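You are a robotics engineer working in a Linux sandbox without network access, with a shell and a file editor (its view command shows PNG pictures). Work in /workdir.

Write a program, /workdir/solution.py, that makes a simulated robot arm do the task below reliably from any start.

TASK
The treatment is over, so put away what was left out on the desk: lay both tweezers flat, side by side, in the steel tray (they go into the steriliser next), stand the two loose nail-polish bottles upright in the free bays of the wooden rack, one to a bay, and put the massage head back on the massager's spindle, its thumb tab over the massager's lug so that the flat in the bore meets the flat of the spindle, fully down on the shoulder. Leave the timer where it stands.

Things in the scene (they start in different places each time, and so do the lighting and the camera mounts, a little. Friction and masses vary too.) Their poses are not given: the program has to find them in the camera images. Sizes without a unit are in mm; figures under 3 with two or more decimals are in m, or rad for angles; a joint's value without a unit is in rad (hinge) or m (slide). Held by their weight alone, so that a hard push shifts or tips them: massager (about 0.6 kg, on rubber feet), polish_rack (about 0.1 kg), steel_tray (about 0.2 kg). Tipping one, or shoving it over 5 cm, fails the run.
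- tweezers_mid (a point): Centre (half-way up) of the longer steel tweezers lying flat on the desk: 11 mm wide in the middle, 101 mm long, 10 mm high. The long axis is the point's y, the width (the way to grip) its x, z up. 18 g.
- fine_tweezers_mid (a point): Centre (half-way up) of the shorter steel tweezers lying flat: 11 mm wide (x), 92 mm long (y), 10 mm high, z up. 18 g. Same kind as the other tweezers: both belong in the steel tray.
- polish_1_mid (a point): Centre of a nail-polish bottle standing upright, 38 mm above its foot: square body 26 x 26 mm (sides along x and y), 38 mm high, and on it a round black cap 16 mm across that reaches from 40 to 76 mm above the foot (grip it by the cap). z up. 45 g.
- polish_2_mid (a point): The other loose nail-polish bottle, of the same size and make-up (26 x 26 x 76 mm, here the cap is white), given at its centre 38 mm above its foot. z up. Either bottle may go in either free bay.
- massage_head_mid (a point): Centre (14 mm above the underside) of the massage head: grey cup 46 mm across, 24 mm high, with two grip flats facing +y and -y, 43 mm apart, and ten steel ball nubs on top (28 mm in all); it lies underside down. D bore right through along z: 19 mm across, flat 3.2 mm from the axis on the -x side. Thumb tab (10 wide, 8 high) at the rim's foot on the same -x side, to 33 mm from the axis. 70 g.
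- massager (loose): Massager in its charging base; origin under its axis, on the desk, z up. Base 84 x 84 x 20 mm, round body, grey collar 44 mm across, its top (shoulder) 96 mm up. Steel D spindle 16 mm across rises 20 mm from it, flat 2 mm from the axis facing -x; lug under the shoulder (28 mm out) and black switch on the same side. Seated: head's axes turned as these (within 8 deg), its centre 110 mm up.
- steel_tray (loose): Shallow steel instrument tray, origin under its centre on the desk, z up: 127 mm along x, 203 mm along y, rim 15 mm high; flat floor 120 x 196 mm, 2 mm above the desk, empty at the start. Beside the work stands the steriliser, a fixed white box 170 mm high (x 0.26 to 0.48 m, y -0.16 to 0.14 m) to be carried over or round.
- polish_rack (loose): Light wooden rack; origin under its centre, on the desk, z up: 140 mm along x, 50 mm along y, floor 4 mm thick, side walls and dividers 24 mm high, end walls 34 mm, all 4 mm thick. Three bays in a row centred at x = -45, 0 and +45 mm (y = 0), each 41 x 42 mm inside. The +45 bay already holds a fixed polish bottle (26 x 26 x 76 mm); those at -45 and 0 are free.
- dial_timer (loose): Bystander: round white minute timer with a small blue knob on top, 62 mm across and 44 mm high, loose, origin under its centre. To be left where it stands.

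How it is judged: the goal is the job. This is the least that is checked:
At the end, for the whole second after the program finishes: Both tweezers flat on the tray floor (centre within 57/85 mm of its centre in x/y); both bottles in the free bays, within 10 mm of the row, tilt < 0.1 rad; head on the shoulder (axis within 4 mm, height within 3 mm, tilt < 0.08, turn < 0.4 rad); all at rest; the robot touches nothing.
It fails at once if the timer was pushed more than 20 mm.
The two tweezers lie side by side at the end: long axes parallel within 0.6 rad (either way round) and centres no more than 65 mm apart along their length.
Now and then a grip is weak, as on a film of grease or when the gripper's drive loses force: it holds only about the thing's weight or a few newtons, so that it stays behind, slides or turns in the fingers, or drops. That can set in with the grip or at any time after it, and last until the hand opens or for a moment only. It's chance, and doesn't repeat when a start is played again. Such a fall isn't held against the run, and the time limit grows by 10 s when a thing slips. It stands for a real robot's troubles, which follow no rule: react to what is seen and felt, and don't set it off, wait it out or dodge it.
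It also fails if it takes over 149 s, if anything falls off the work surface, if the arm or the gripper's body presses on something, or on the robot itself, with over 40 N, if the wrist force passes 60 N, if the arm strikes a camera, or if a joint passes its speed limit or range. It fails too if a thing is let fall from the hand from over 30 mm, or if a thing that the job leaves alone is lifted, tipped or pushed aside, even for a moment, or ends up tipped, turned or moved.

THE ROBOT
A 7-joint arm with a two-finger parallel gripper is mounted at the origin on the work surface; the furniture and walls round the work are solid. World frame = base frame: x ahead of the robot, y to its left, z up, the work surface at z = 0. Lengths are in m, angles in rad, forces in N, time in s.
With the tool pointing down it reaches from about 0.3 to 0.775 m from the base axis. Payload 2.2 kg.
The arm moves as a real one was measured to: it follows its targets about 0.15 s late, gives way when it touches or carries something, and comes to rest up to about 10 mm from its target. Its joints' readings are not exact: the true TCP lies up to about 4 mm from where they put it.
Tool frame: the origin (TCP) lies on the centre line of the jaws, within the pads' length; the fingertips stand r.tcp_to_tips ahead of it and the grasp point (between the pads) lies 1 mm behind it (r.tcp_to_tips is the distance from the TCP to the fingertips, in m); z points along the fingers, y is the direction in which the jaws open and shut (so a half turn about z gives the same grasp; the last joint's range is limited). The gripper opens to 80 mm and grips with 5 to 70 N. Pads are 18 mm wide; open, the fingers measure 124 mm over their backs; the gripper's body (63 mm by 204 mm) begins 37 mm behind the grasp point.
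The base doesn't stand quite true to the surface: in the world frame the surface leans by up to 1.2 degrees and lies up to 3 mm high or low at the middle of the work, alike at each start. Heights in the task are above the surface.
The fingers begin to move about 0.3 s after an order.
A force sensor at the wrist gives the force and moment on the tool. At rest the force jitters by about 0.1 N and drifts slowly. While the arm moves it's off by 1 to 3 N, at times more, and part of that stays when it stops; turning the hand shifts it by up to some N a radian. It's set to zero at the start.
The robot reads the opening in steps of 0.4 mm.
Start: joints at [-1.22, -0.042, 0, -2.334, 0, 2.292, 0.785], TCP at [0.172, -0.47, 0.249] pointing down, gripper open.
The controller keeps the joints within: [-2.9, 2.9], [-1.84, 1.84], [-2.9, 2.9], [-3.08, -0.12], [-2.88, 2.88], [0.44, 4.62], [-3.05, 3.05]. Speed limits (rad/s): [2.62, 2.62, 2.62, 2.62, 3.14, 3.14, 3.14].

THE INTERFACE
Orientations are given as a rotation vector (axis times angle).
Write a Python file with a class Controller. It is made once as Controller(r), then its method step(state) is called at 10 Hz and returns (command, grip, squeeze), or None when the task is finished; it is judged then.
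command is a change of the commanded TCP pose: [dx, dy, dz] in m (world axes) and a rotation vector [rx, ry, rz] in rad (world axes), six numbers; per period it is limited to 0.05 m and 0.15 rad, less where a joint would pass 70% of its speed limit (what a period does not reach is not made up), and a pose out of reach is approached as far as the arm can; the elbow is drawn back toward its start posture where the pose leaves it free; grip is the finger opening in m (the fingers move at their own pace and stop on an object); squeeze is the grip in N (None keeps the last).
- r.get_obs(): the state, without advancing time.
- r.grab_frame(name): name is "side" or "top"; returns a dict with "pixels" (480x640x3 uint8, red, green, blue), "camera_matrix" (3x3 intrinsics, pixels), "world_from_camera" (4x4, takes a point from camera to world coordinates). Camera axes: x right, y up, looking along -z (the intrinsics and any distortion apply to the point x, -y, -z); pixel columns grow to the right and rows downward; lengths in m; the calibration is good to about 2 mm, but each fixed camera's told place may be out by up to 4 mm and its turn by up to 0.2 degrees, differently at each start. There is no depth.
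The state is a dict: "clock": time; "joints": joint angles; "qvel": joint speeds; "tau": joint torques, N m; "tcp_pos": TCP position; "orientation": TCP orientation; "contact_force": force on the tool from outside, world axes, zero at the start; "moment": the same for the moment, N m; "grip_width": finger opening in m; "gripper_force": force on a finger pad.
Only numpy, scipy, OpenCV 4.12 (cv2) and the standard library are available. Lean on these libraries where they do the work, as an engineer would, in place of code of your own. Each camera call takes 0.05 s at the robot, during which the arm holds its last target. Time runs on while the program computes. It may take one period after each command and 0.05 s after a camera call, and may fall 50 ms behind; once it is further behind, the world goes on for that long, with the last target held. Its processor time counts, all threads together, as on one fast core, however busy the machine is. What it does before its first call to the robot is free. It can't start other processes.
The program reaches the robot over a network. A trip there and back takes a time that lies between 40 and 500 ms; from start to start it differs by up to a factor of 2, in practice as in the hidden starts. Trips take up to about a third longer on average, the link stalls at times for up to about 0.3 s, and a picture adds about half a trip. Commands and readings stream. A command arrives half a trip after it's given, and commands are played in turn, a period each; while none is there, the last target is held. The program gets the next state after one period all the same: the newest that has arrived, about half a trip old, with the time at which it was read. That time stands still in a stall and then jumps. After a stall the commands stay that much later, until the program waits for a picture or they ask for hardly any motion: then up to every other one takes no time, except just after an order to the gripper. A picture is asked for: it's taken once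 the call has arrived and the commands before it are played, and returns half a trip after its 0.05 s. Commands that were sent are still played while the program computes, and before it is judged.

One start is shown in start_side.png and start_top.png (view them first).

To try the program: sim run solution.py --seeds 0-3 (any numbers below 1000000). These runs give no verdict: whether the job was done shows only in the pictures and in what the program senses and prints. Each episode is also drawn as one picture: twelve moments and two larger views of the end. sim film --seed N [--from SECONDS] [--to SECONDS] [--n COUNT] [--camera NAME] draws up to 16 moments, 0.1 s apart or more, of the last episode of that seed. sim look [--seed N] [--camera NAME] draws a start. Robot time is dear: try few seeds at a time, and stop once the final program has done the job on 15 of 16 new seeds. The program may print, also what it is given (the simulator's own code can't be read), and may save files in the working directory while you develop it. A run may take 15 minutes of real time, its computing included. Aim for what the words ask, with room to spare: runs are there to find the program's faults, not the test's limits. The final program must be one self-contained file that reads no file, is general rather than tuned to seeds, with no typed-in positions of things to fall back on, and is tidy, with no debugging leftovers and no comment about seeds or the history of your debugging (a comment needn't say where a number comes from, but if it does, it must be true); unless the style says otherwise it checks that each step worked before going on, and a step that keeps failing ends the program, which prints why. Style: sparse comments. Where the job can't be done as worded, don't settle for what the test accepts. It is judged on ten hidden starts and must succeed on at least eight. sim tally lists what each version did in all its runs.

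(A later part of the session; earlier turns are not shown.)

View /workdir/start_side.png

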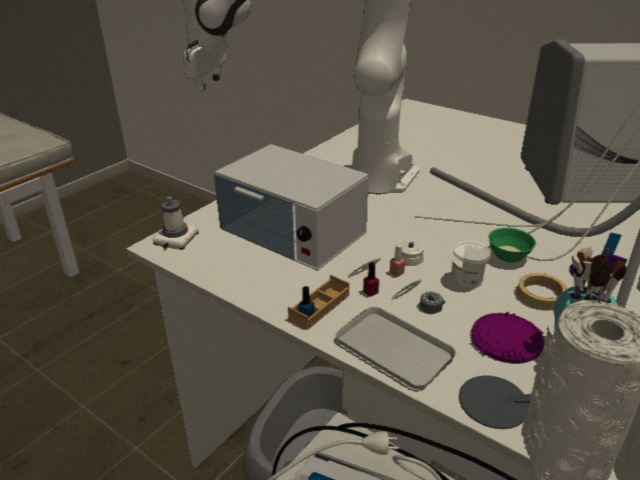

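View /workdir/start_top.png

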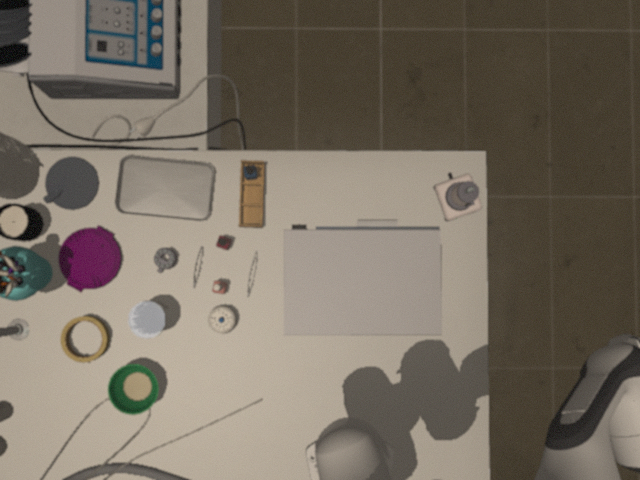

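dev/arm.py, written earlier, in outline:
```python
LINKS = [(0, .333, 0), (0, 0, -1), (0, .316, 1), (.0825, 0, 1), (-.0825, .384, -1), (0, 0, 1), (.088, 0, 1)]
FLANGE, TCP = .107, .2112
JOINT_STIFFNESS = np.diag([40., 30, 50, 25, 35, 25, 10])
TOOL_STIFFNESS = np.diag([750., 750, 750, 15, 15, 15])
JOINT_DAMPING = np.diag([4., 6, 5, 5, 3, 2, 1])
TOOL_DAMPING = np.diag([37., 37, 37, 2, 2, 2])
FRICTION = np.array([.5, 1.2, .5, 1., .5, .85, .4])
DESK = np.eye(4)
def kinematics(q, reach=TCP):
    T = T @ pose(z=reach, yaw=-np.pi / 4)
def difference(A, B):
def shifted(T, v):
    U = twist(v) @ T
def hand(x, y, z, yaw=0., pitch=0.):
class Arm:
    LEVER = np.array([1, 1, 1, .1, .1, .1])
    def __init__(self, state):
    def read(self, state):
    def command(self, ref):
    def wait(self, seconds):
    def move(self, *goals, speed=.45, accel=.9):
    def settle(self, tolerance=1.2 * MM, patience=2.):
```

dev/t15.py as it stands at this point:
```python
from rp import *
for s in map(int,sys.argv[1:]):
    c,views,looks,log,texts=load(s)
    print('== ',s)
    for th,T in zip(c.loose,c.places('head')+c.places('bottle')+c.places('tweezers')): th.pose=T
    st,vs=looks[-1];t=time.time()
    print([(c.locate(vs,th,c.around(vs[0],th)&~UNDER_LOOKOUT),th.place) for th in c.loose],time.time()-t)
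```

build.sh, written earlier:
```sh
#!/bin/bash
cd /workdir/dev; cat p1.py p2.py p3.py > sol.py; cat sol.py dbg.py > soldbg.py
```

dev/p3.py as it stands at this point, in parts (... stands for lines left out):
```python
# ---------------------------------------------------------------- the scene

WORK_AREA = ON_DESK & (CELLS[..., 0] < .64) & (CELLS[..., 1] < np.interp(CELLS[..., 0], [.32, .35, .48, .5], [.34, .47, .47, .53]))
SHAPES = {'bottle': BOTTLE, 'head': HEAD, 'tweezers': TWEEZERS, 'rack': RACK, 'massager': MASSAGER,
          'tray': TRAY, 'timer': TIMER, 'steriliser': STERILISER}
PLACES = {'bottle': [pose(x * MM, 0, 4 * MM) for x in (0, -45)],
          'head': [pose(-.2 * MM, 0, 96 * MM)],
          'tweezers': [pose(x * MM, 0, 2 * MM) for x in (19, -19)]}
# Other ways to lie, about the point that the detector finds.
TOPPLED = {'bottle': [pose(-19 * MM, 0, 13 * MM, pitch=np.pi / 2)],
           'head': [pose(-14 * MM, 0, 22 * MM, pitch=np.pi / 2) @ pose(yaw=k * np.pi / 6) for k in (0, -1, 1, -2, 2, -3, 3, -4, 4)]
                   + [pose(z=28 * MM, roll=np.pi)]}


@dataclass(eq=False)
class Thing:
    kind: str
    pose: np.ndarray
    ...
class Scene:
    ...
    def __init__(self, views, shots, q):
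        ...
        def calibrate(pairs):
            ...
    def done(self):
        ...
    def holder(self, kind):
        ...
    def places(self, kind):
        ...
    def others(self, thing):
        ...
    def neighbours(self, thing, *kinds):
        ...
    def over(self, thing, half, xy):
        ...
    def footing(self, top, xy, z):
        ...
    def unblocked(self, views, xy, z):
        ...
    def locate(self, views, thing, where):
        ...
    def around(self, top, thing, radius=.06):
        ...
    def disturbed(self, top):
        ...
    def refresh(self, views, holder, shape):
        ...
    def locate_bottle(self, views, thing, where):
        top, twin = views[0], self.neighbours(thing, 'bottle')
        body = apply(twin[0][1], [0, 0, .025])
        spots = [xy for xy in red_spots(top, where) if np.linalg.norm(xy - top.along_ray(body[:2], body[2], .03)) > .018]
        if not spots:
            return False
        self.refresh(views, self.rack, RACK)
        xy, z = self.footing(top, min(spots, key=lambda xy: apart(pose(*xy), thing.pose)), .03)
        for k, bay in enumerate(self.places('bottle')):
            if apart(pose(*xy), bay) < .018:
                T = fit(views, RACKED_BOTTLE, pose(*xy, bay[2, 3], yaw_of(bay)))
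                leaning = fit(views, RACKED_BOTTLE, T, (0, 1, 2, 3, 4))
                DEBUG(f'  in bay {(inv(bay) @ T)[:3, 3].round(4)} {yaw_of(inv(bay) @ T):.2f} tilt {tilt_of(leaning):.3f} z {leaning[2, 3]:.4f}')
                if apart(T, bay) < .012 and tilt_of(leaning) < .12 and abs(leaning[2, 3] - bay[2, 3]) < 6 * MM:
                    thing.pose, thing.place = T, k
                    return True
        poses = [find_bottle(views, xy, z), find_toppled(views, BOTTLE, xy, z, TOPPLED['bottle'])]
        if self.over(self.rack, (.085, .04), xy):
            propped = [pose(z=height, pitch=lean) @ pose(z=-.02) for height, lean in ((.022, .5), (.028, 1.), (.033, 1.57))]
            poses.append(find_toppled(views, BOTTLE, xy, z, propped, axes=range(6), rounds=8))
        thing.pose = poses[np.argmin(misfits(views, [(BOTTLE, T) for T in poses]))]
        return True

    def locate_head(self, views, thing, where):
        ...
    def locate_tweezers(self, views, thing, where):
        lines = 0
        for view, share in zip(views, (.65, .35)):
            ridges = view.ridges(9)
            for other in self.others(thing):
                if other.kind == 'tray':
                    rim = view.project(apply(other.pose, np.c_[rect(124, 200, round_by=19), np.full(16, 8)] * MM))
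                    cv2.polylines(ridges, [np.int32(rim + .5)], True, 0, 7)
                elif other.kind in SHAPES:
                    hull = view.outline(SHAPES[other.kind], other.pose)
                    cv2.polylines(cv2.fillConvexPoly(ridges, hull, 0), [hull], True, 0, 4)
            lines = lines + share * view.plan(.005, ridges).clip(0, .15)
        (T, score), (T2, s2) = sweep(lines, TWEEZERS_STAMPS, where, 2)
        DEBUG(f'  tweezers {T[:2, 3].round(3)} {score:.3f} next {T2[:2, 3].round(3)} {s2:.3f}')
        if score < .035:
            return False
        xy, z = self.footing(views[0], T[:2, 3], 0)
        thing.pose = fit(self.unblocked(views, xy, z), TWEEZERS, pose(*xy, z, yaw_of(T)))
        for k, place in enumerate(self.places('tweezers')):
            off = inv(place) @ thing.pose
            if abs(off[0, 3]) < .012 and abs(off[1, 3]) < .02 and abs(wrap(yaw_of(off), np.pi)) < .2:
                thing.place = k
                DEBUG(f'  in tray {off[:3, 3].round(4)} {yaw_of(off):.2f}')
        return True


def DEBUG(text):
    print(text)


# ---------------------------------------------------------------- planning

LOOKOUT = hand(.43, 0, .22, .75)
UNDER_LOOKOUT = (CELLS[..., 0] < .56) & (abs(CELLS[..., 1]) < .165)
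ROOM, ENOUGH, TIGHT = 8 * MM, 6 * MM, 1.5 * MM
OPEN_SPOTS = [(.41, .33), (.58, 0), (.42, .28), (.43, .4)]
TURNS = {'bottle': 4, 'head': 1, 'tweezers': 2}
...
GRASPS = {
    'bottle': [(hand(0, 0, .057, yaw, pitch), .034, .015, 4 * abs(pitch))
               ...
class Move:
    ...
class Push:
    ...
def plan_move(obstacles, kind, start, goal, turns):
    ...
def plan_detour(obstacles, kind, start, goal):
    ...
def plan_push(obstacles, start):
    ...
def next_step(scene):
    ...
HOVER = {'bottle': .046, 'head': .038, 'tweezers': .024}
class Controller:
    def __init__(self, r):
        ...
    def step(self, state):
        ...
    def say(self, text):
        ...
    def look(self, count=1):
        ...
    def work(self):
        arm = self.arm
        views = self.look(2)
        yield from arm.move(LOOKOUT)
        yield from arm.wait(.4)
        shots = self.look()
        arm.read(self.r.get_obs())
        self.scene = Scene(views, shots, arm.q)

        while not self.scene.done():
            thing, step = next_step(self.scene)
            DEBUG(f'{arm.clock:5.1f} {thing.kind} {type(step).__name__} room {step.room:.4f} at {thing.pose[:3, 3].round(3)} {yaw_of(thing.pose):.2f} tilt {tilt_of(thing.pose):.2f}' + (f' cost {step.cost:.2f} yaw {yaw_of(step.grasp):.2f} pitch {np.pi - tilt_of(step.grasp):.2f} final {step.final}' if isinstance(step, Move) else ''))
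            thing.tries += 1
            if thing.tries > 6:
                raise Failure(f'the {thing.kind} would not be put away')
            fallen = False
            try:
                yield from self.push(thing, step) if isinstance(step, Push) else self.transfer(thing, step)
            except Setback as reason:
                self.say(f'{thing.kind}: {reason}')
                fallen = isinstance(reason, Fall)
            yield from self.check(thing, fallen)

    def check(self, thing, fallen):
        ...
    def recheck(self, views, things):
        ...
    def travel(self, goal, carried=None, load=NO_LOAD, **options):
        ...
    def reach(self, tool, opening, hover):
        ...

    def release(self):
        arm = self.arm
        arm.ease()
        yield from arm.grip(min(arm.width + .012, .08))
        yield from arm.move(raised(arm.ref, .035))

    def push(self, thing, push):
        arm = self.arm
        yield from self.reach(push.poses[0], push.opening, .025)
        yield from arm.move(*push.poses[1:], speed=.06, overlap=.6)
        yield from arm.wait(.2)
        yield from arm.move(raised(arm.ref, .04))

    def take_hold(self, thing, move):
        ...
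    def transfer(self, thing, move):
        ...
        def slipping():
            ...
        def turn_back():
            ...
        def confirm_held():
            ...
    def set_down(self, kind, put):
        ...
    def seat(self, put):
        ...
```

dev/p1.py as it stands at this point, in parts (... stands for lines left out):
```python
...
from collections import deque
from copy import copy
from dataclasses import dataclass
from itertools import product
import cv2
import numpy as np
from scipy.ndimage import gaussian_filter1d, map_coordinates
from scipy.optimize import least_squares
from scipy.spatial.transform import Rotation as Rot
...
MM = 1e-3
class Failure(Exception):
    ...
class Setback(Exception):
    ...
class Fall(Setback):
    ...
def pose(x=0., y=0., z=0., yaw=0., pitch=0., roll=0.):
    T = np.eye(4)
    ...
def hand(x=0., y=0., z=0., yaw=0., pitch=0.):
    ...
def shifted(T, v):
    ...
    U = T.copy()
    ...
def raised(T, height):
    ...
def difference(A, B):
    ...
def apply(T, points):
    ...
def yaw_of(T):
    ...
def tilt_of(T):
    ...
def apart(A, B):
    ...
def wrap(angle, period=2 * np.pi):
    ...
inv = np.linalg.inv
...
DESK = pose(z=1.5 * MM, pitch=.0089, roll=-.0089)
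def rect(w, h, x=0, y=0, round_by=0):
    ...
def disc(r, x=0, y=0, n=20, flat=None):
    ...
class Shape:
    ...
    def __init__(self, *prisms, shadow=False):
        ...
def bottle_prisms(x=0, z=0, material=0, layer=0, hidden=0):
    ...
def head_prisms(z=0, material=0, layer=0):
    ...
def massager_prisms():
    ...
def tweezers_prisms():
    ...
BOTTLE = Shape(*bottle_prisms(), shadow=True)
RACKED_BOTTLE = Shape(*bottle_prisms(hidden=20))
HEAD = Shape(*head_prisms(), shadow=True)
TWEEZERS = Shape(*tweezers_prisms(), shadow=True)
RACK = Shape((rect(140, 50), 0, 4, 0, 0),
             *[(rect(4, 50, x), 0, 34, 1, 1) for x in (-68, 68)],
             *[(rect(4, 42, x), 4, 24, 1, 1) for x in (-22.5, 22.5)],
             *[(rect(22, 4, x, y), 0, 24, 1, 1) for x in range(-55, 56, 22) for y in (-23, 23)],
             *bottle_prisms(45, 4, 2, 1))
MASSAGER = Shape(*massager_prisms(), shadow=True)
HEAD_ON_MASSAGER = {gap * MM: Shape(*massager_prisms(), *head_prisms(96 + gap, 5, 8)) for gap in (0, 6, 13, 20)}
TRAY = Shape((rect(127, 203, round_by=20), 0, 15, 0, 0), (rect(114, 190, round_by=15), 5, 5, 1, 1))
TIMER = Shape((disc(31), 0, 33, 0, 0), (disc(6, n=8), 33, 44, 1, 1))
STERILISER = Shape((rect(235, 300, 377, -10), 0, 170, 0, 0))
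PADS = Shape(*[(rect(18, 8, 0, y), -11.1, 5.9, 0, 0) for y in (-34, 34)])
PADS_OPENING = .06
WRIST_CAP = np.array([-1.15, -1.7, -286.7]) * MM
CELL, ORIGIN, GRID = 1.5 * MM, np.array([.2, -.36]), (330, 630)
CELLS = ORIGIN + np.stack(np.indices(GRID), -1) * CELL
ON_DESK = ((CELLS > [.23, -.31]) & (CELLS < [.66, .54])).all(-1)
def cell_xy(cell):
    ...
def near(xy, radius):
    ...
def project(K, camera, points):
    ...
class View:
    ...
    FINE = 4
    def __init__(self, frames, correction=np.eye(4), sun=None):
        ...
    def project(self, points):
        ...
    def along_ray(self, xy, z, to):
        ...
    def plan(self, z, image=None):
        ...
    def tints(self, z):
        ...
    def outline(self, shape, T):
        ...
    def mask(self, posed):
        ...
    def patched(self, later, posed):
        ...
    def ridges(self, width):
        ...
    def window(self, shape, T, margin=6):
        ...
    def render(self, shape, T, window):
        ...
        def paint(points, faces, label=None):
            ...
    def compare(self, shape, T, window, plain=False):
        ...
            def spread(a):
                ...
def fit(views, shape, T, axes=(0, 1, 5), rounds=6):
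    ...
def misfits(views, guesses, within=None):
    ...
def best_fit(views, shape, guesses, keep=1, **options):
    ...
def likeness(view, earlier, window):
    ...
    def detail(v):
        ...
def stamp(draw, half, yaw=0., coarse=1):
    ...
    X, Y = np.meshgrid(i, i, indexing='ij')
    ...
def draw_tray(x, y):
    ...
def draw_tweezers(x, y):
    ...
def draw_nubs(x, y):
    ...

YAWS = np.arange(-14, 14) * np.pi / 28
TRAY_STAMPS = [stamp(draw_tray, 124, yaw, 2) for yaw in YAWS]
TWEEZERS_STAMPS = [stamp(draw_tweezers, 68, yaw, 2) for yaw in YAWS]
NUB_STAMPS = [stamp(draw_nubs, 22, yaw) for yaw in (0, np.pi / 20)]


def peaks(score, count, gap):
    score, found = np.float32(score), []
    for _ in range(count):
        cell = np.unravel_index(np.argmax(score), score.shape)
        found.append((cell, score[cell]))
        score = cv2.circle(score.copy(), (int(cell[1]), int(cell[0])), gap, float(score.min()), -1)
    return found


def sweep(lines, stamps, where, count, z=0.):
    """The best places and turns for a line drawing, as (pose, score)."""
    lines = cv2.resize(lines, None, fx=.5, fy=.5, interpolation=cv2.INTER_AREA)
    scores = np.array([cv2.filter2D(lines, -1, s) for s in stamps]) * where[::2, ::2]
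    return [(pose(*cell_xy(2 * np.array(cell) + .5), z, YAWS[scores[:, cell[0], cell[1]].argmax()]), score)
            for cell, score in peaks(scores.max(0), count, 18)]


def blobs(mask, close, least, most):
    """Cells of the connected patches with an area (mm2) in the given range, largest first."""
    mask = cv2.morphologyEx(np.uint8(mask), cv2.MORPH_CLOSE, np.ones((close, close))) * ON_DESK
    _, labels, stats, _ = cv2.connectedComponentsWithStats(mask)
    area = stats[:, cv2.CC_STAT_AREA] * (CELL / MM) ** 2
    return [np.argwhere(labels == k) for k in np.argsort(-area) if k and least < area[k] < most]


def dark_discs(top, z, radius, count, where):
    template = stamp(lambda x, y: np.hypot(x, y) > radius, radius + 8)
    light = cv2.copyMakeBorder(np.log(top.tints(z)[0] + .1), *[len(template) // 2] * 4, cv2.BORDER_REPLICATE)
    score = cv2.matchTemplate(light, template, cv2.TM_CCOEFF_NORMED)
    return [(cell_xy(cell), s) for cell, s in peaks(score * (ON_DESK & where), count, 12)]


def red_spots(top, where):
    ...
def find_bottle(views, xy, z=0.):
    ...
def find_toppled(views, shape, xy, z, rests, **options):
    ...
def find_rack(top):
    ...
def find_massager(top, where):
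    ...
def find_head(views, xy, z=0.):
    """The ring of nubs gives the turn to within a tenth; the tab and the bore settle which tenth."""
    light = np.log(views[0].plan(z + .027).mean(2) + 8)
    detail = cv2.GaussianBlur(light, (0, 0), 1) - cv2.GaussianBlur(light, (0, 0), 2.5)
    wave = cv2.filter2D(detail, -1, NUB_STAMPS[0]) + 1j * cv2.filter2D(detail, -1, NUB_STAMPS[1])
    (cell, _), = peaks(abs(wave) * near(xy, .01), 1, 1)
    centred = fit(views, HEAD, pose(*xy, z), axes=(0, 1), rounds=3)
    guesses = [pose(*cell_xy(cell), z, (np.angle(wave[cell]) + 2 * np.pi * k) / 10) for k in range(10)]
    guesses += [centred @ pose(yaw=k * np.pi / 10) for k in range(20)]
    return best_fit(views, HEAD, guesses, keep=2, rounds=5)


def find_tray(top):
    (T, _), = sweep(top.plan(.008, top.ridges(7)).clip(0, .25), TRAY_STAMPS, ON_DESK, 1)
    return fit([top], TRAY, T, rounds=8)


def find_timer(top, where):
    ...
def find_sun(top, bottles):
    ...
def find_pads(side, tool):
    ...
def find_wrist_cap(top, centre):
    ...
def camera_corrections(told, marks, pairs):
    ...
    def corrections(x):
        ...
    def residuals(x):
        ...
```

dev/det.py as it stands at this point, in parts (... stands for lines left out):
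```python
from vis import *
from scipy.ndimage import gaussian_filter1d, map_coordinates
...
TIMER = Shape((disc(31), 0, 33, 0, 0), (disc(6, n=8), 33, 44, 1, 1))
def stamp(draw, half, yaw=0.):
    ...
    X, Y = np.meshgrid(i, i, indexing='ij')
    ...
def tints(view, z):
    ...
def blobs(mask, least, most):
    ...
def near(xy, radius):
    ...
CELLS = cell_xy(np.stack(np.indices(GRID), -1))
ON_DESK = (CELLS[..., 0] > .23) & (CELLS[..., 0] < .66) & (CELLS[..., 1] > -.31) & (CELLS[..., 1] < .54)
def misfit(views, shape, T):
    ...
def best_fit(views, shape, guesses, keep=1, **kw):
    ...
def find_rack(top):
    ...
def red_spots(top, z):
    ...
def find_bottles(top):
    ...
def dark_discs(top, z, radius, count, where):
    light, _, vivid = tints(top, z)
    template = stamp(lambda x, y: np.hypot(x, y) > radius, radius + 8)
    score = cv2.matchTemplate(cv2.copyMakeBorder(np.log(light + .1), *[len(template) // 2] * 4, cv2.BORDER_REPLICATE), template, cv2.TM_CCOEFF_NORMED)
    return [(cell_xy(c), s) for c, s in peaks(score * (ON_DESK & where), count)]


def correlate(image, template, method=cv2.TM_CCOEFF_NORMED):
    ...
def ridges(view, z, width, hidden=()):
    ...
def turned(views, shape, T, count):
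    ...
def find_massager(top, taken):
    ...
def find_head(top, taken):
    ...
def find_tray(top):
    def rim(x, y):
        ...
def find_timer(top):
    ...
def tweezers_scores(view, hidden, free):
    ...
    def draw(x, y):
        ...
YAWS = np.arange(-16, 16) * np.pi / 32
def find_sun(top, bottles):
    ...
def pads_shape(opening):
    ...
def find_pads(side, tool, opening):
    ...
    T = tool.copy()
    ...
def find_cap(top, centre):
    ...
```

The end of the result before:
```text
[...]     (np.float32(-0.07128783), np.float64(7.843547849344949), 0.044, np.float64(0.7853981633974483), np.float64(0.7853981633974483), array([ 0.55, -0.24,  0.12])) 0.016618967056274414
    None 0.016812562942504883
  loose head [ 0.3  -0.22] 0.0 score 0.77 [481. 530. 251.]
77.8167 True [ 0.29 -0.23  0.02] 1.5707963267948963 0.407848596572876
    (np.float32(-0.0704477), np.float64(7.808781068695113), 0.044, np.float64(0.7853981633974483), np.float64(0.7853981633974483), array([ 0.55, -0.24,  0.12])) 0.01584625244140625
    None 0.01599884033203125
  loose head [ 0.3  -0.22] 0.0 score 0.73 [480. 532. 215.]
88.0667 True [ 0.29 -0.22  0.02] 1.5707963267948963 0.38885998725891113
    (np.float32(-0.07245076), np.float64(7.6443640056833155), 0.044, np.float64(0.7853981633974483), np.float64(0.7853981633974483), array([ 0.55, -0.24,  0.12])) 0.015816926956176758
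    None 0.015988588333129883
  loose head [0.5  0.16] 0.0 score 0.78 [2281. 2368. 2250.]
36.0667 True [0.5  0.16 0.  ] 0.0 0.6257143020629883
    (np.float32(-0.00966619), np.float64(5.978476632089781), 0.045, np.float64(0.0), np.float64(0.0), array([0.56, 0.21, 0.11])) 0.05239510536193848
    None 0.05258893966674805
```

```bash
cd /workdir/dev && python3 - <<'E'
s=open('p3.py').read()
s=s.replace('''        (T, score), (T2, s2) = sweep(lines, TWEEZERS_STAMPS, where, 2)
        DEBUG(f'  tweezers {T[:2, 3].round(3)} {score:.3f} next {T2[:2, 3].round(3)} {s2:.3f}')
''','''        T, score = sweep(lines, TWEEZERS_STAMPS, where)
        DEBUG(f'  tweezers {T[:2, 3].round(3)} {score:.3f}')
''')
s=s.replace('''WORK_AREA = ON_DESK & (CELLS[..., 0] < .64) & (CELLS[..., 1] < np.interp(CELLS[..., 0], [.32, .35, .48, .5], [.34, .47, .47, .53]))
''','''WORK_AREA = (ON_DESK & (CELLS[..., 0] < .64)
             & (CELLS[..., 1] < np.interp(CELLS[..., 0], [.32, .35, .48, .5], [.34, .47, .47, .53])))
''')
s=s.replace('''           'head': [pose(-14 * MM, 0, 22 * MM, pitch=np.pi / 2) @ pose(yaw=k * np.pi / 6) for k in (0, -1, 1, -2, 2, -3, 3, -4, 4)]
                   + [pose(z=28 * MM, roll=np.pi)]}''','''           'head': [pose(-14 * MM, 0, 22 * MM, pitch=np.pi / 2) @ pose(yaw=k * np.pi / 6)
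                    for k in (0, -1, 1, -2, 2, -3, 3, -4, 4)] + [pose(z=28 * MM, roll=np.pi)]}''')
open('p3.py','w').write(s)
s=open('p1.py').read()
old=s[s.index("def peaks("):s.index("def blobs(")]
new='''def peaks(score, count=1, gap=12):
    score, found = np.float32(score), []
    for _ in range(count):
        cell = np.unravel_index(np.argmax(score), score.shape)
        found.append((cell, score[cell]))
        score = cv2.circle(score.copy(), (int(cell[1]), int(cell[0])), gap, float(score.min()), -1)
    return found


def sweep(lines, stamps, where):
    """The best pose for a line drawing, and its score."""
    lines = cv2.resize(lines, None, fx=.5, fy=.5, interpolation=cv2.INTER_AREA)
    scores = np.array([cv2.filter2D(lines, -1, s) for s in stamps]) * where[::2, ::2]
    turn, *cell = np.unravel_index(scores.argmax(), scores.shape)
    return pose(*cell_xy(2 * np.array(cell) + .5), 0, YAWS[turn]), scores.max()


'''
s=s.replace(old,new)
s=s.replace("peaks(score * (ON_DESK & where), count, 12)","peaks(score * (ON_DESK & where), count)")
s=s.replace("peaks(abs(wave) * near(xy, .01), 1, 1)","peaks(abs(wave) * near(xy, .01))")
s=s.replace("(T, _), = sweep(top.plan(.008, top.ridges(7)).clip(0, .25), TRAY_STAMPS, ON_DESK, 1)","T, _ = sweep(top.plan(.008, top.ridges(7)).clip(0, .25), TRAY_STAMPS, ON_DESK)")
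open('p1.py','w').write(s)
E
cat > final.sh <<'E'
#!/bin/bash
cd /workdir/dev; ./build.sh; python3 - <<'P'
import re
s=open('sol.py').read()
s=s.replace('def DEBUG(text):\n    print(text)\n\n\n','')
s=re.sub(r'(?m)^ *DEBUG\(.*\n','',s)
open('../solution.py','w').write(s)
P
E
chmod +x final.sh; ./final.sh; grep -n DEBUG ../solution.py; awk 'length>120{print FILENAME":"FNR": "length": "$0}' ../solution.py; python3 -m pyflakes ../solution.py; python3 - <<'E'
import ast,re,collections
src=open('/workdir/solution.py').read()
names=collections.Counter(re.findall(r'[A-Za-z_]\w*',src))
t=ast.parse(src)
for n in ast.walk(t):
    if isinstance(n,(ast.FunctionDef,ast.ClassDef)) and names[n.name]<2: print('unused',n.name)
    if isinstance(n,ast.Name) and isinstance(n.ctx,ast.Store) and names[n.id]<2: print('unused var',n.id,n.lineno)
    if isinstance(n,ast.FunctionDef):
        loads={x.id for x in ast.walk(n) if isinstance(x,ast.Name) and isinstance(x.ctx,ast.Load)}
        for x in ast.walk(n):
            if isinstance(x,ast.Name) and isinstance(x.ctx,ast.Store) and x.id not in loads and x.id!='_': print('unread',n.name,x.id)
        for a in n.args.args:
            if a.arg not in loads and a.arg!='self': print('unused arg',n.name,a.arg)
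E
```

```text
../solution.py:579: 121:         duration = max(.2, 1.875 * length / speed, np.sqrt(5.8 * length / accel), 1.5 * abs(v[5]), 3 * np.hypot(*v[3:5]))
../solution.py:935: 121:         spots = [xy for xy in red_spots(top, where) if np.linalg.norm(xy - top.along_ray(body[:2], body[2], .03)) > .018]
../solution.py:961: 123:         bare = np.mean([likeness(view, first, view.window(HEAD, seat, 0)) for view, first in zip(views, self.first_views)])
../solution.py:1084: 121:     if not any(heading(start @ grasp) is not None and obstacles.clearance(raised(start @ grasp, 2 * MM), opening) > TIGHT
../solution.py:1115: 126:             room = min(obstacles.clearance(T, PUSH_OPENING) for T in poses) - .05 * abs(shift) - .005 * lean - .01 * abs(roll)
../solution.py:1199: 121:         """Looks at what became of a thing; after a fall, from where the arm hides nothing, and at its neighbours too."""
../solution.py:1207: 121:             yield from arm.move(*[raised(T, .29 - T[2, 3]) for T in (arm.ref, shifted(LOOKOUT, [0, -.1, 0]), self.home)])
unused Controller
unused arg push thing
```

```bash
cd /workdir/dev && python3 - <<'E'
s=open('p2.py').read()
s=s.replace("        duration = max(.2, 1.875 * length / speed, np.sqrt(5.8 * length / accel), 1.5 * abs(v[5]), 3 * np.hypot(*v[3:5]))\n",
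"        turning = max(1.5 * abs(v[5]), 3 * np.hypot(*v[3:5]))\n        duration = max(.2, 1.875 * length / speed, np.sqrt(5.8 * length / accel), turning)\n")
open('p2.py','w').write(s)
s=open('p3.py').read()
def rep(a,b):
    global s
    assert s.count(a)==1,a
    s=s.replace(a,b)
rep('''        body = apply(twin[0][1], [0, 0, .025])
        spots = [xy for xy in red_spots(top, where) if np.linalg.norm(xy - top.along_ray(body[:2], body[2], .03)) > .018]
''','''        x, y, z = apply(twin[0][1], [0, 0, .025])
        spots = [xy for xy in red_spots(top, where) if np.linalg.norm(xy - top.along_ray([x, y], z, .03)) > .018]
''')
rep('''        bare = np.mean([likeness(view, first, view.window(HEAD, seat, 0)) for view, first in zip(views, self.first_views)])
''','''        bare = np.mean([likeness(view, first, view.window(HEAD, seat, 0))
                        for view, first in zip(views, self.first_views)])
''')
rep('''    if not any(heading(start @ grasp) is not None and obstacles.clearance(raised(start @ grasp, 2 * MM), opening) > TIGHT
               for grasp, opening, _, _ in GRASPS[kind]):
''','''    picks = [(raised(start @ grasp, 2 * MM), opening) for grasp, opening, _, _ in GRASPS[kind]]
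    if not any(heading(T) is not None and obstacles.clearance(T, opening) > TIGHT for T, opening in picks):
''')
rep('''            room = min(obstacles.clearance(T, PUSH_OPENING) for T in poses) - .05 * abs(shift) - .005 * lean - .01 * abs(roll)
''','''            awkwardness = .05 * abs(shift) + .005 * lean + .01 * abs(roll)
            room = min(obstacles.clearance(T, PUSH_OPENING) for T in poses) - awkwardness
''')
rep('''"""Looks at what became of a thing; after a fall, from where the arm hides nothing, and at its neighbours too."""''','''"""Looks at what became of a thing: after a fall from where the arm hides nothing, at its neighbours too."""''')
rep('''            yield from arm.move(*[raised(T, .29 - T[2, 3]) for T in (arm.ref, shifted(LOOKOUT, [0, -.1, 0]), self.home)])
''','''            way_home = arm.ref, shifted(LOOKOUT, [0, -.1, 0]), self.home
            yield from arm.move(*[raised(T, .29 - T[2, 3]) for T in way_home])
''')
rep("self.push(thing, step)","self.push(step)")
rep("def push(self, thing, push)","def push(self, push)")
open('p3.py','w').write(s)
E
./final.sh; awk 'length>120{print FILENAME":"FNR": "length": "$0}' ../solution.py; OMP_NUM_THREADS=1 python3 t15.py 8 | tail -2; cd /workdir; md5sum solution.py; sim run solution.py --seeds 100-103
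```

```text
  in tray [ 0. -0.  0.] -0.01
[(True, 0), (True, 0), (True, 1), (True, 0), (True, 1)] 1.0568828582763672
6197626baad992ce5b0b088464a3d14d  solution.py
seed 100: ran (84.45 s, 3.5 s of it while the program computed)
  peaks (forces smoothed over 0.04 s; joint_speed as a share of its limit): {'wrist_N': 8.69, 'joint_speed': 0.57}
  printed:
     18.1 s  head: in place
     31.7 s  bottle: in place
     47.3 s  bottle: in place
     60.4 s  tweezers: in place
     81.4 s  tweezers: in place
     81.4 s  everything is put away
seed 101: ran (80.08 s, 3.21 s of it while the program computed)
  peaks (forces smoothed over 0.04 s; joint_speed as a share of its limit): {'wrist_N': 9.19, 'joint_speed': 0.57}
  printed:
     16.4 s  bottle: in place
     27.8 s  bottle: in place
     44.7 s  head: in place
     57.4 s  tweezers: in place
     77.5 s  tweezers: in place
     77.5 s  everything is put away
seed 102: ran (78.02 s, 3.96 s of it while the program computed)
  peaks (forces smoothed over 0.04 s; joint_speed as a share of its limit): {'wrist_N': 7.71, 'joint_speed': 0.57}
  printed:
     16.6 s  bottle: in place
     28.1 s  bottle: in place
     40.5 s  tweezers: in place
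     55.1 s  head: in place
     75.2 s  tweezers: in place
     75.2 s  everything is put away
seed 103: ran (86.63 s, 3.39 s of it while the program computed)
  peaks (forces smoothed over 0.04 s; joint_speed as a share of its limit): {'wrist_N': 10.33, 'joint_speed': 0.56}
  printed:
     18.1 s  head: in place
     32.8 s  bottle: in place
     48.2 s  bottle: in place
     62.1 s  tweezers: in place
     83.7 s  tweezers: in place
     83.7 s  everything is put away
seed 100 drawn, picture: /workdir/pics/film_48_100.png
seed 101 drawn, picture: /workdir/pics/film_48_101.png
seed 102 drawn, picture: /workdir/pics/film_48_102.png
seed 103 drawn, picture: /workdir/pics/film_48_103.png
4 run
```

```bash
cd /workdir && cat > dev/ends.py <<'E'
import cv2,glob,sys,numpy as np,os
rows=[]
for s in sys.argv[1:]:
    f=max(glob.glob(f'/workdir/pics/film_*_{s}.png'),key=os.path.getmtime);im=cv2.imread(f);b=im[675:]
    top=b[115:315,90:490];side=b[130:380,700:1130]
    r=np.hstack([cv2.resize(top,None,fx=1.9,fy=1.9,interpolation=cv2.INTER_CUBIC),cv2.resize(side,(654,380),interpolation=cv2.INTER_CUBIC)])
    cv2.putText(r,s,(5,20),0,.7,(0,255,255),2);rows.append(r)
cv2.imwrite('/workdir/pics/ends.png',np.vstack(rows))
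E
python3 dev/ends.py 100 101 102 103
```

View /workdir/pics/ends.png

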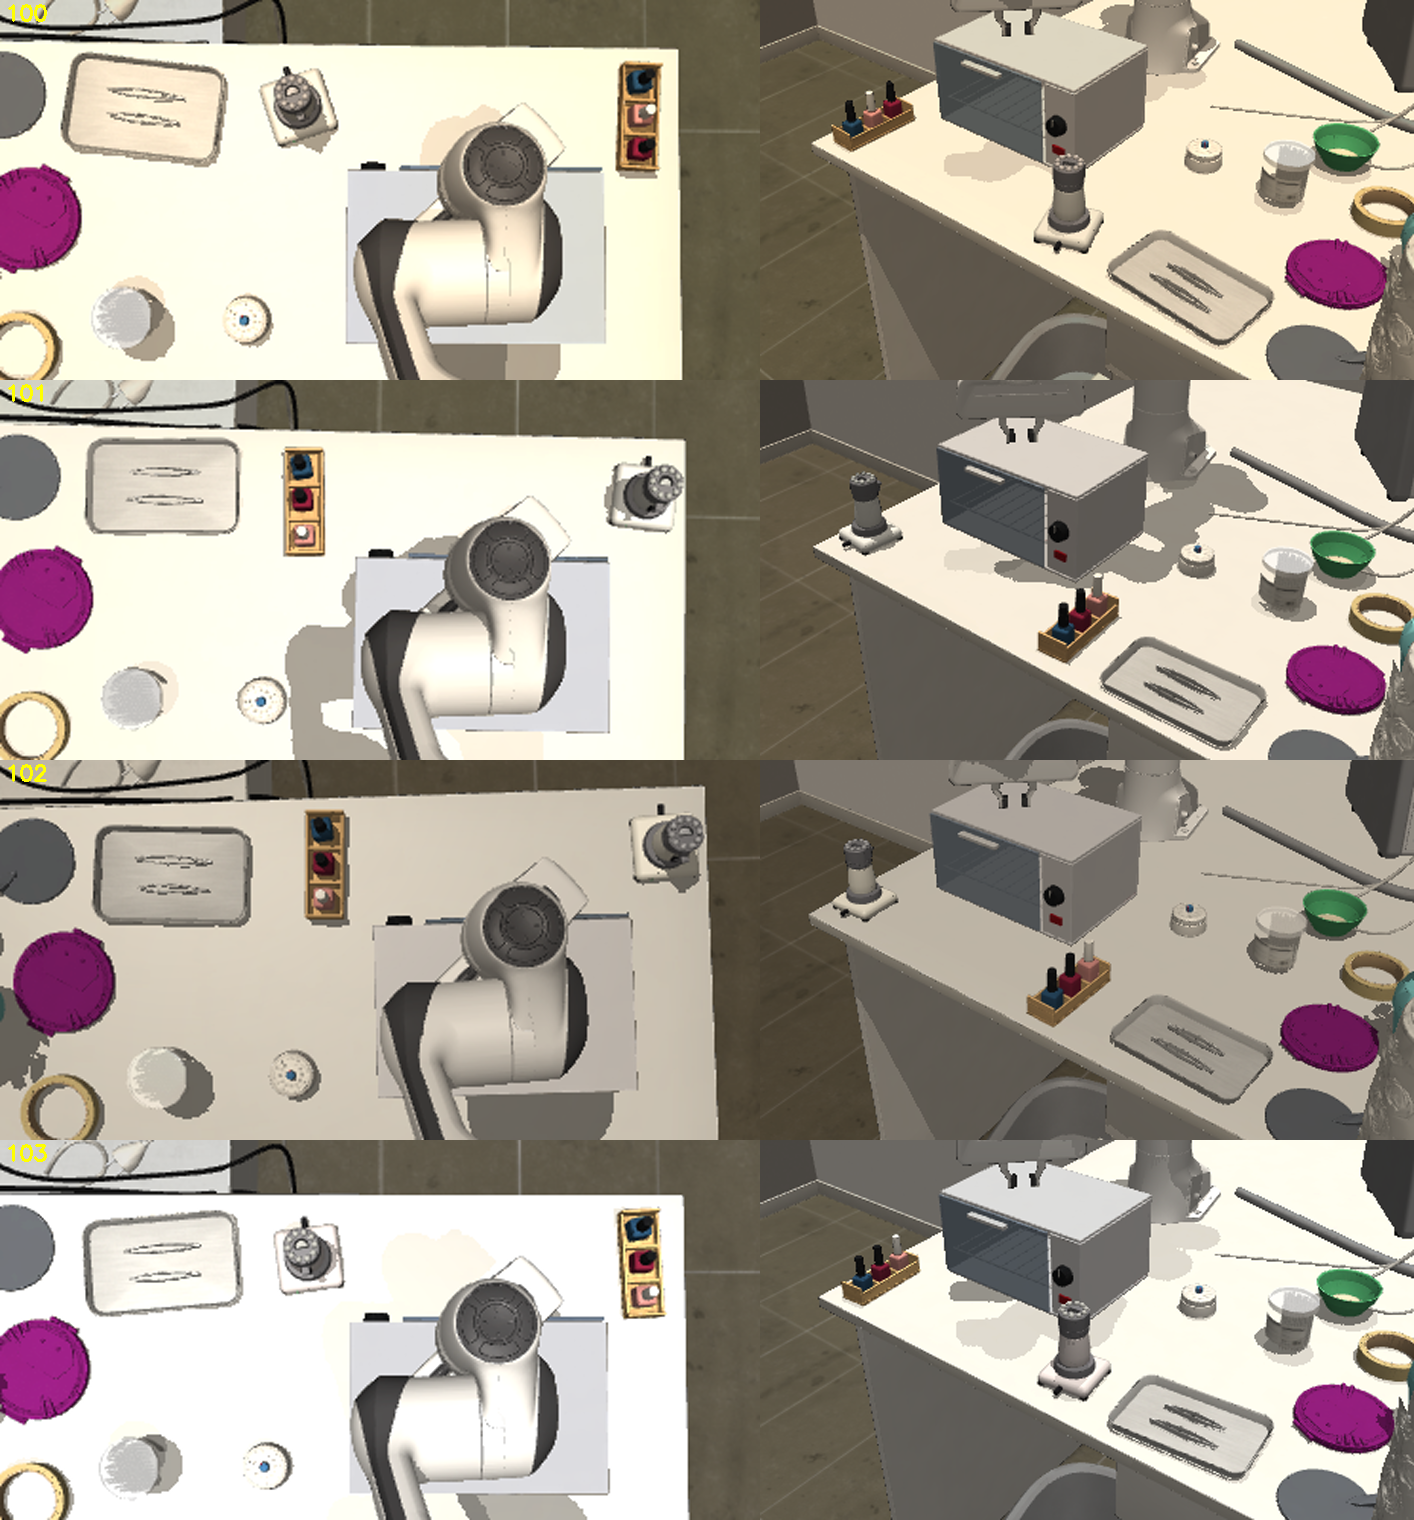

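```bash
cd /workdir && sim run solution.py --seeds 104-107 && python3 dev/ends.py 104 105 106 107
```

View /workdir/pics/ends.png

```text
seed 104: ran (108.29 s, 4.11 s of it while the program computed)
  peaks (forces smoothed over 0.04 s; joint_speed as a share of its limit): {'wrist_N': 8.32, 'joint_speed': 0.57}
  printed:
     19.0 s  bottle: in place
     33.6 s  bottle: in place
     39.6 s  tweezers: it slipped out of the fingers
     54.1 s  tweezers: in place
     78.1 s  head: in place
     91.6 s  tweezers: it slipped out of the fingers
    105.8 s  tweezers: in place
    105.8 s  everything is put away
seed 105: ran (79.75 s, 3.2 s of it while the program computed)
  peaks (forces smoothed over 0.04 s; joint_speed as a share of its limit): {'wrist_N': 9.84, 'joint_speed': 0.57}
  printed:
     20.0 s  head: in place
     32.4 s  bottle: in place
     43.4 s  bottle: in place
     56.7 s  tweezers: in place
     76.9 s  tweezers: in place
     76.9 s  everything is put away
seed 106: ran (97.59 s, 4.42 s of it while the program computed)
  peaks (forces smoothed over 0.04 s; joint_speed as a share of its limit): {'wrist_N': 9.24, 'joint_speed': 0.56}
  printed:
     20.1 s  bottle: in place
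     35.6 s  bottle: in place
     49.0 s  tweezers: in place
     58.4 s  head: put back, as the grip gave way
     73.8 s  head: in place
     94.7 s  tweezers: in place
     94.7 s  everything is put away
seed 107: ran (81.0 s, 3.79 s of it while the program computed)
  peaks (forces smoothed over 0.04 s; joint_speed as a share of its limit): {'wrist_N': 8.54, 'joint_speed': 0.56}
  printed:
     16.9 s  bottle: in place
     30.2 s  bottle: in place
     43.8 s  tweezers: in place
     57.6 s  head: in place
     78.2 s  tweezers: in place
     78.2 s  everything is put away
seed 104 drawn, picture: /workdir/pics/film_52_104.png
seed 105 drawn, picture: /workdir/pics/film_52_105.png
seed 106 drawn, picture: /workdir/pics/film_52_106.png
seed 107 drawn, picture: /workdir/pics/film_52_107.png
4 run
```

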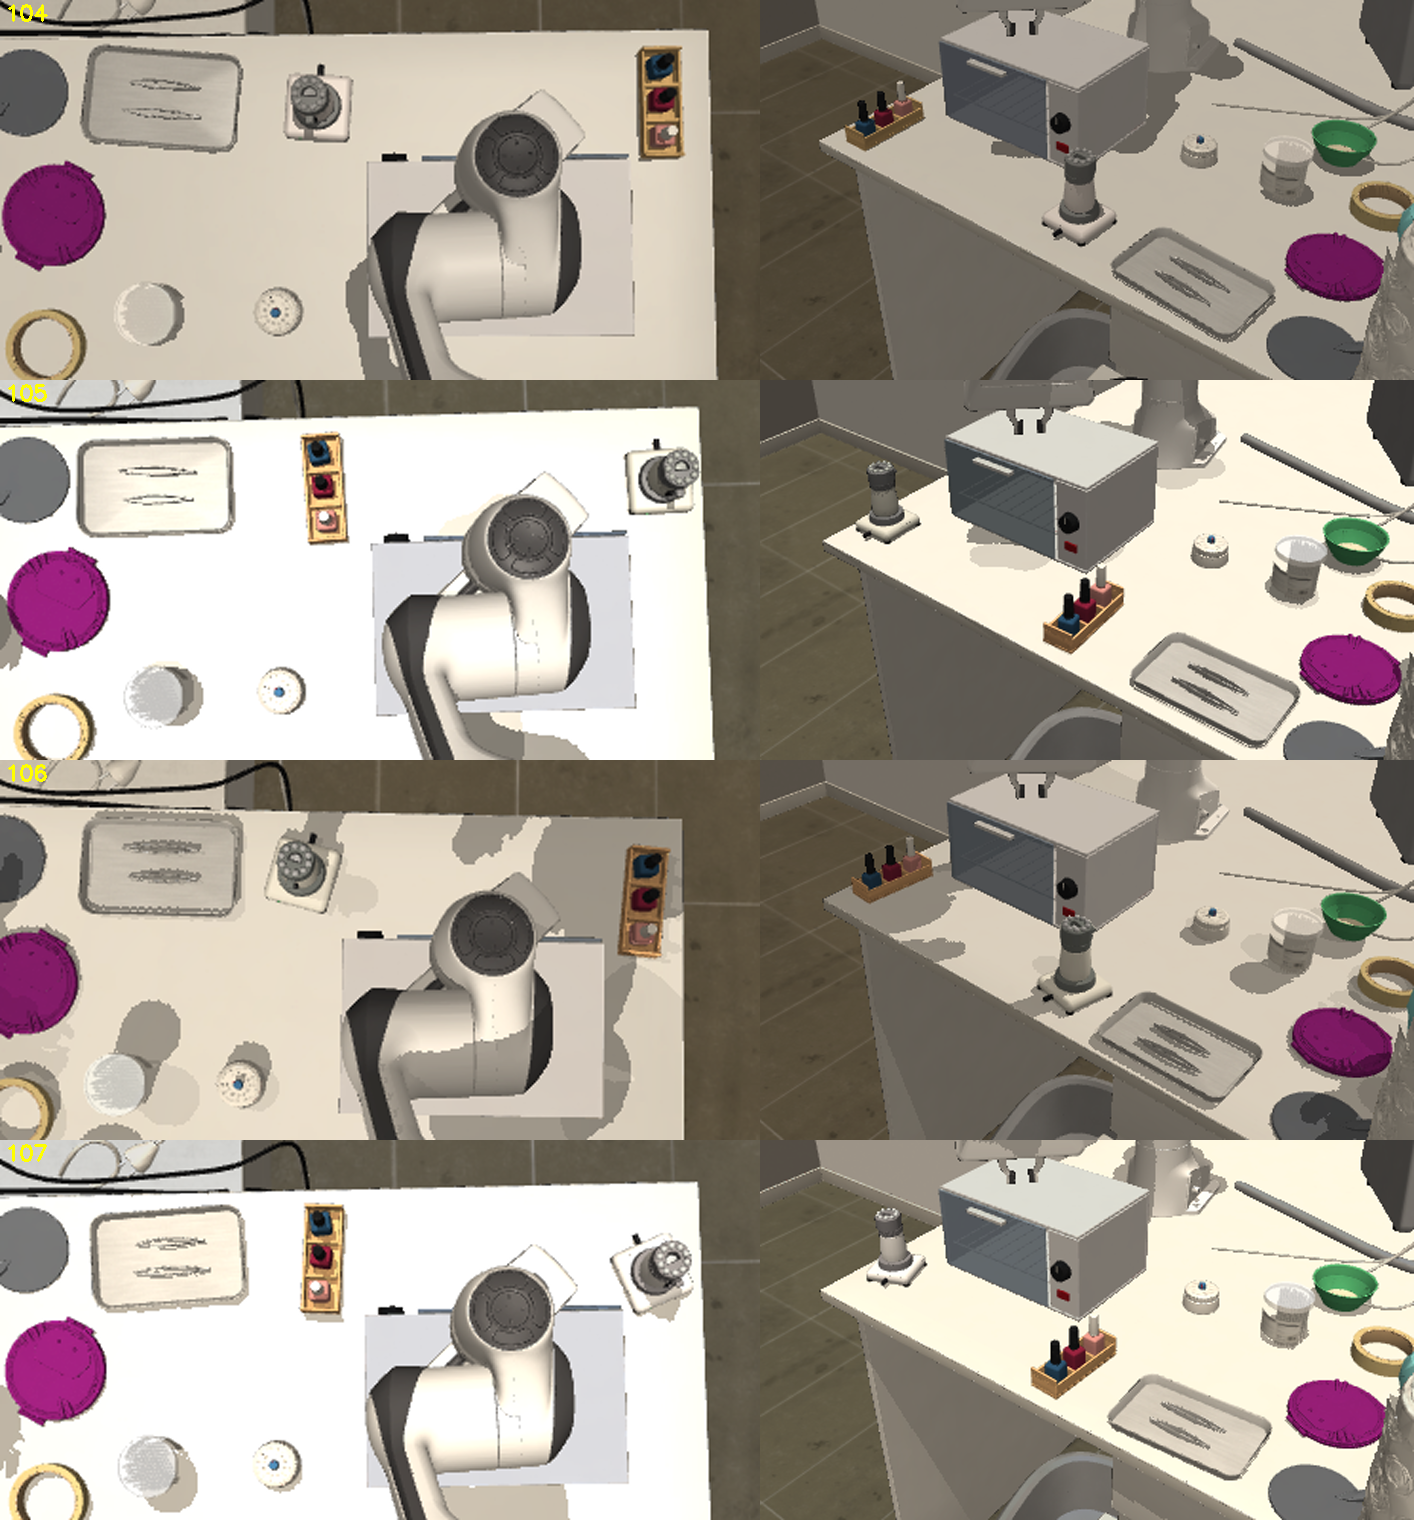

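```bash
cd /workdir && sim run solution.py --seeds 108-111 && python3 dev/ends.py 108 109 110 111
```

View /workdir/pics/ends.png

```text
seed 108: ran (90.02 s, 4.02 s of it while the program computed)
  peaks (forces smoothed over 0.04 s; joint_speed as a share of its limit): {'wrist_N': 8.14, 'joint_speed': 0.57}
  printed:
     16.8 s  bottle: in place
     24.9 s  bottle: put back, as the grip gave way
     37.5 s  bottle: in place
     50.6 s  tweezers: in place
     66.2 s  head: in place
     87.1 s  tweezers: in place
     87.1 s  everything is put away
seed 109: ran (83.05 s, 3.31 s of it while the program computed)
  peaks (forces smoothed over 0.04 s; joint_speed as a share of its limit): {'wrist_N': 9.06, 'joint_speed': 0.57}
  printed:
     18.0 s  head: in place
     31.4 s  bottle: in place
     47.0 s  bottle: in place
     59.9 s  tweezers: in place
     80.4 s  tweezers: in place
     80.4 s  everything is put away
seed 110: ran (97.36 s, 4.29 s of it while the program computed)
  peaks (forces smoothed over 0.04 s; joint_speed as a share of its limit): {'wrist_N': 8.67, 'joint_speed': 0.57}
  printed:
     14.3 s  head: put back, as the grip gave way
     30.4 s  head: in place
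     44.3 s  bottle: in place
     59.6 s  bottle: in place
     73.0 s  tweezers: in place
     94.3 s  tweezers: in place
     94.3 s  everything is put away
seed 111: ran (85.53 s, 5.14 s of it while the program computed)
  peaks (forces smoothed over 0.04 s; joint_speed as a share of its limit): {'wrist_N': 6.62, 'joint_speed': 0.56}
  printed:
     19.7 s  bottle: in place
     33.4 s  bottle: in place
     83.1 s  stopped: the tweezers would not be put away
seed 108 drawn, picture: /workdir/pics/film_56_108.png
seed 109 drawn, picture: /workdir/pics/film_56_109.png
seed 110 drawn, picture: /workdir/pics/film_56_110.png
seed 111 drawn, picture: /workdir/pics/film_56_111.png
4 run
```

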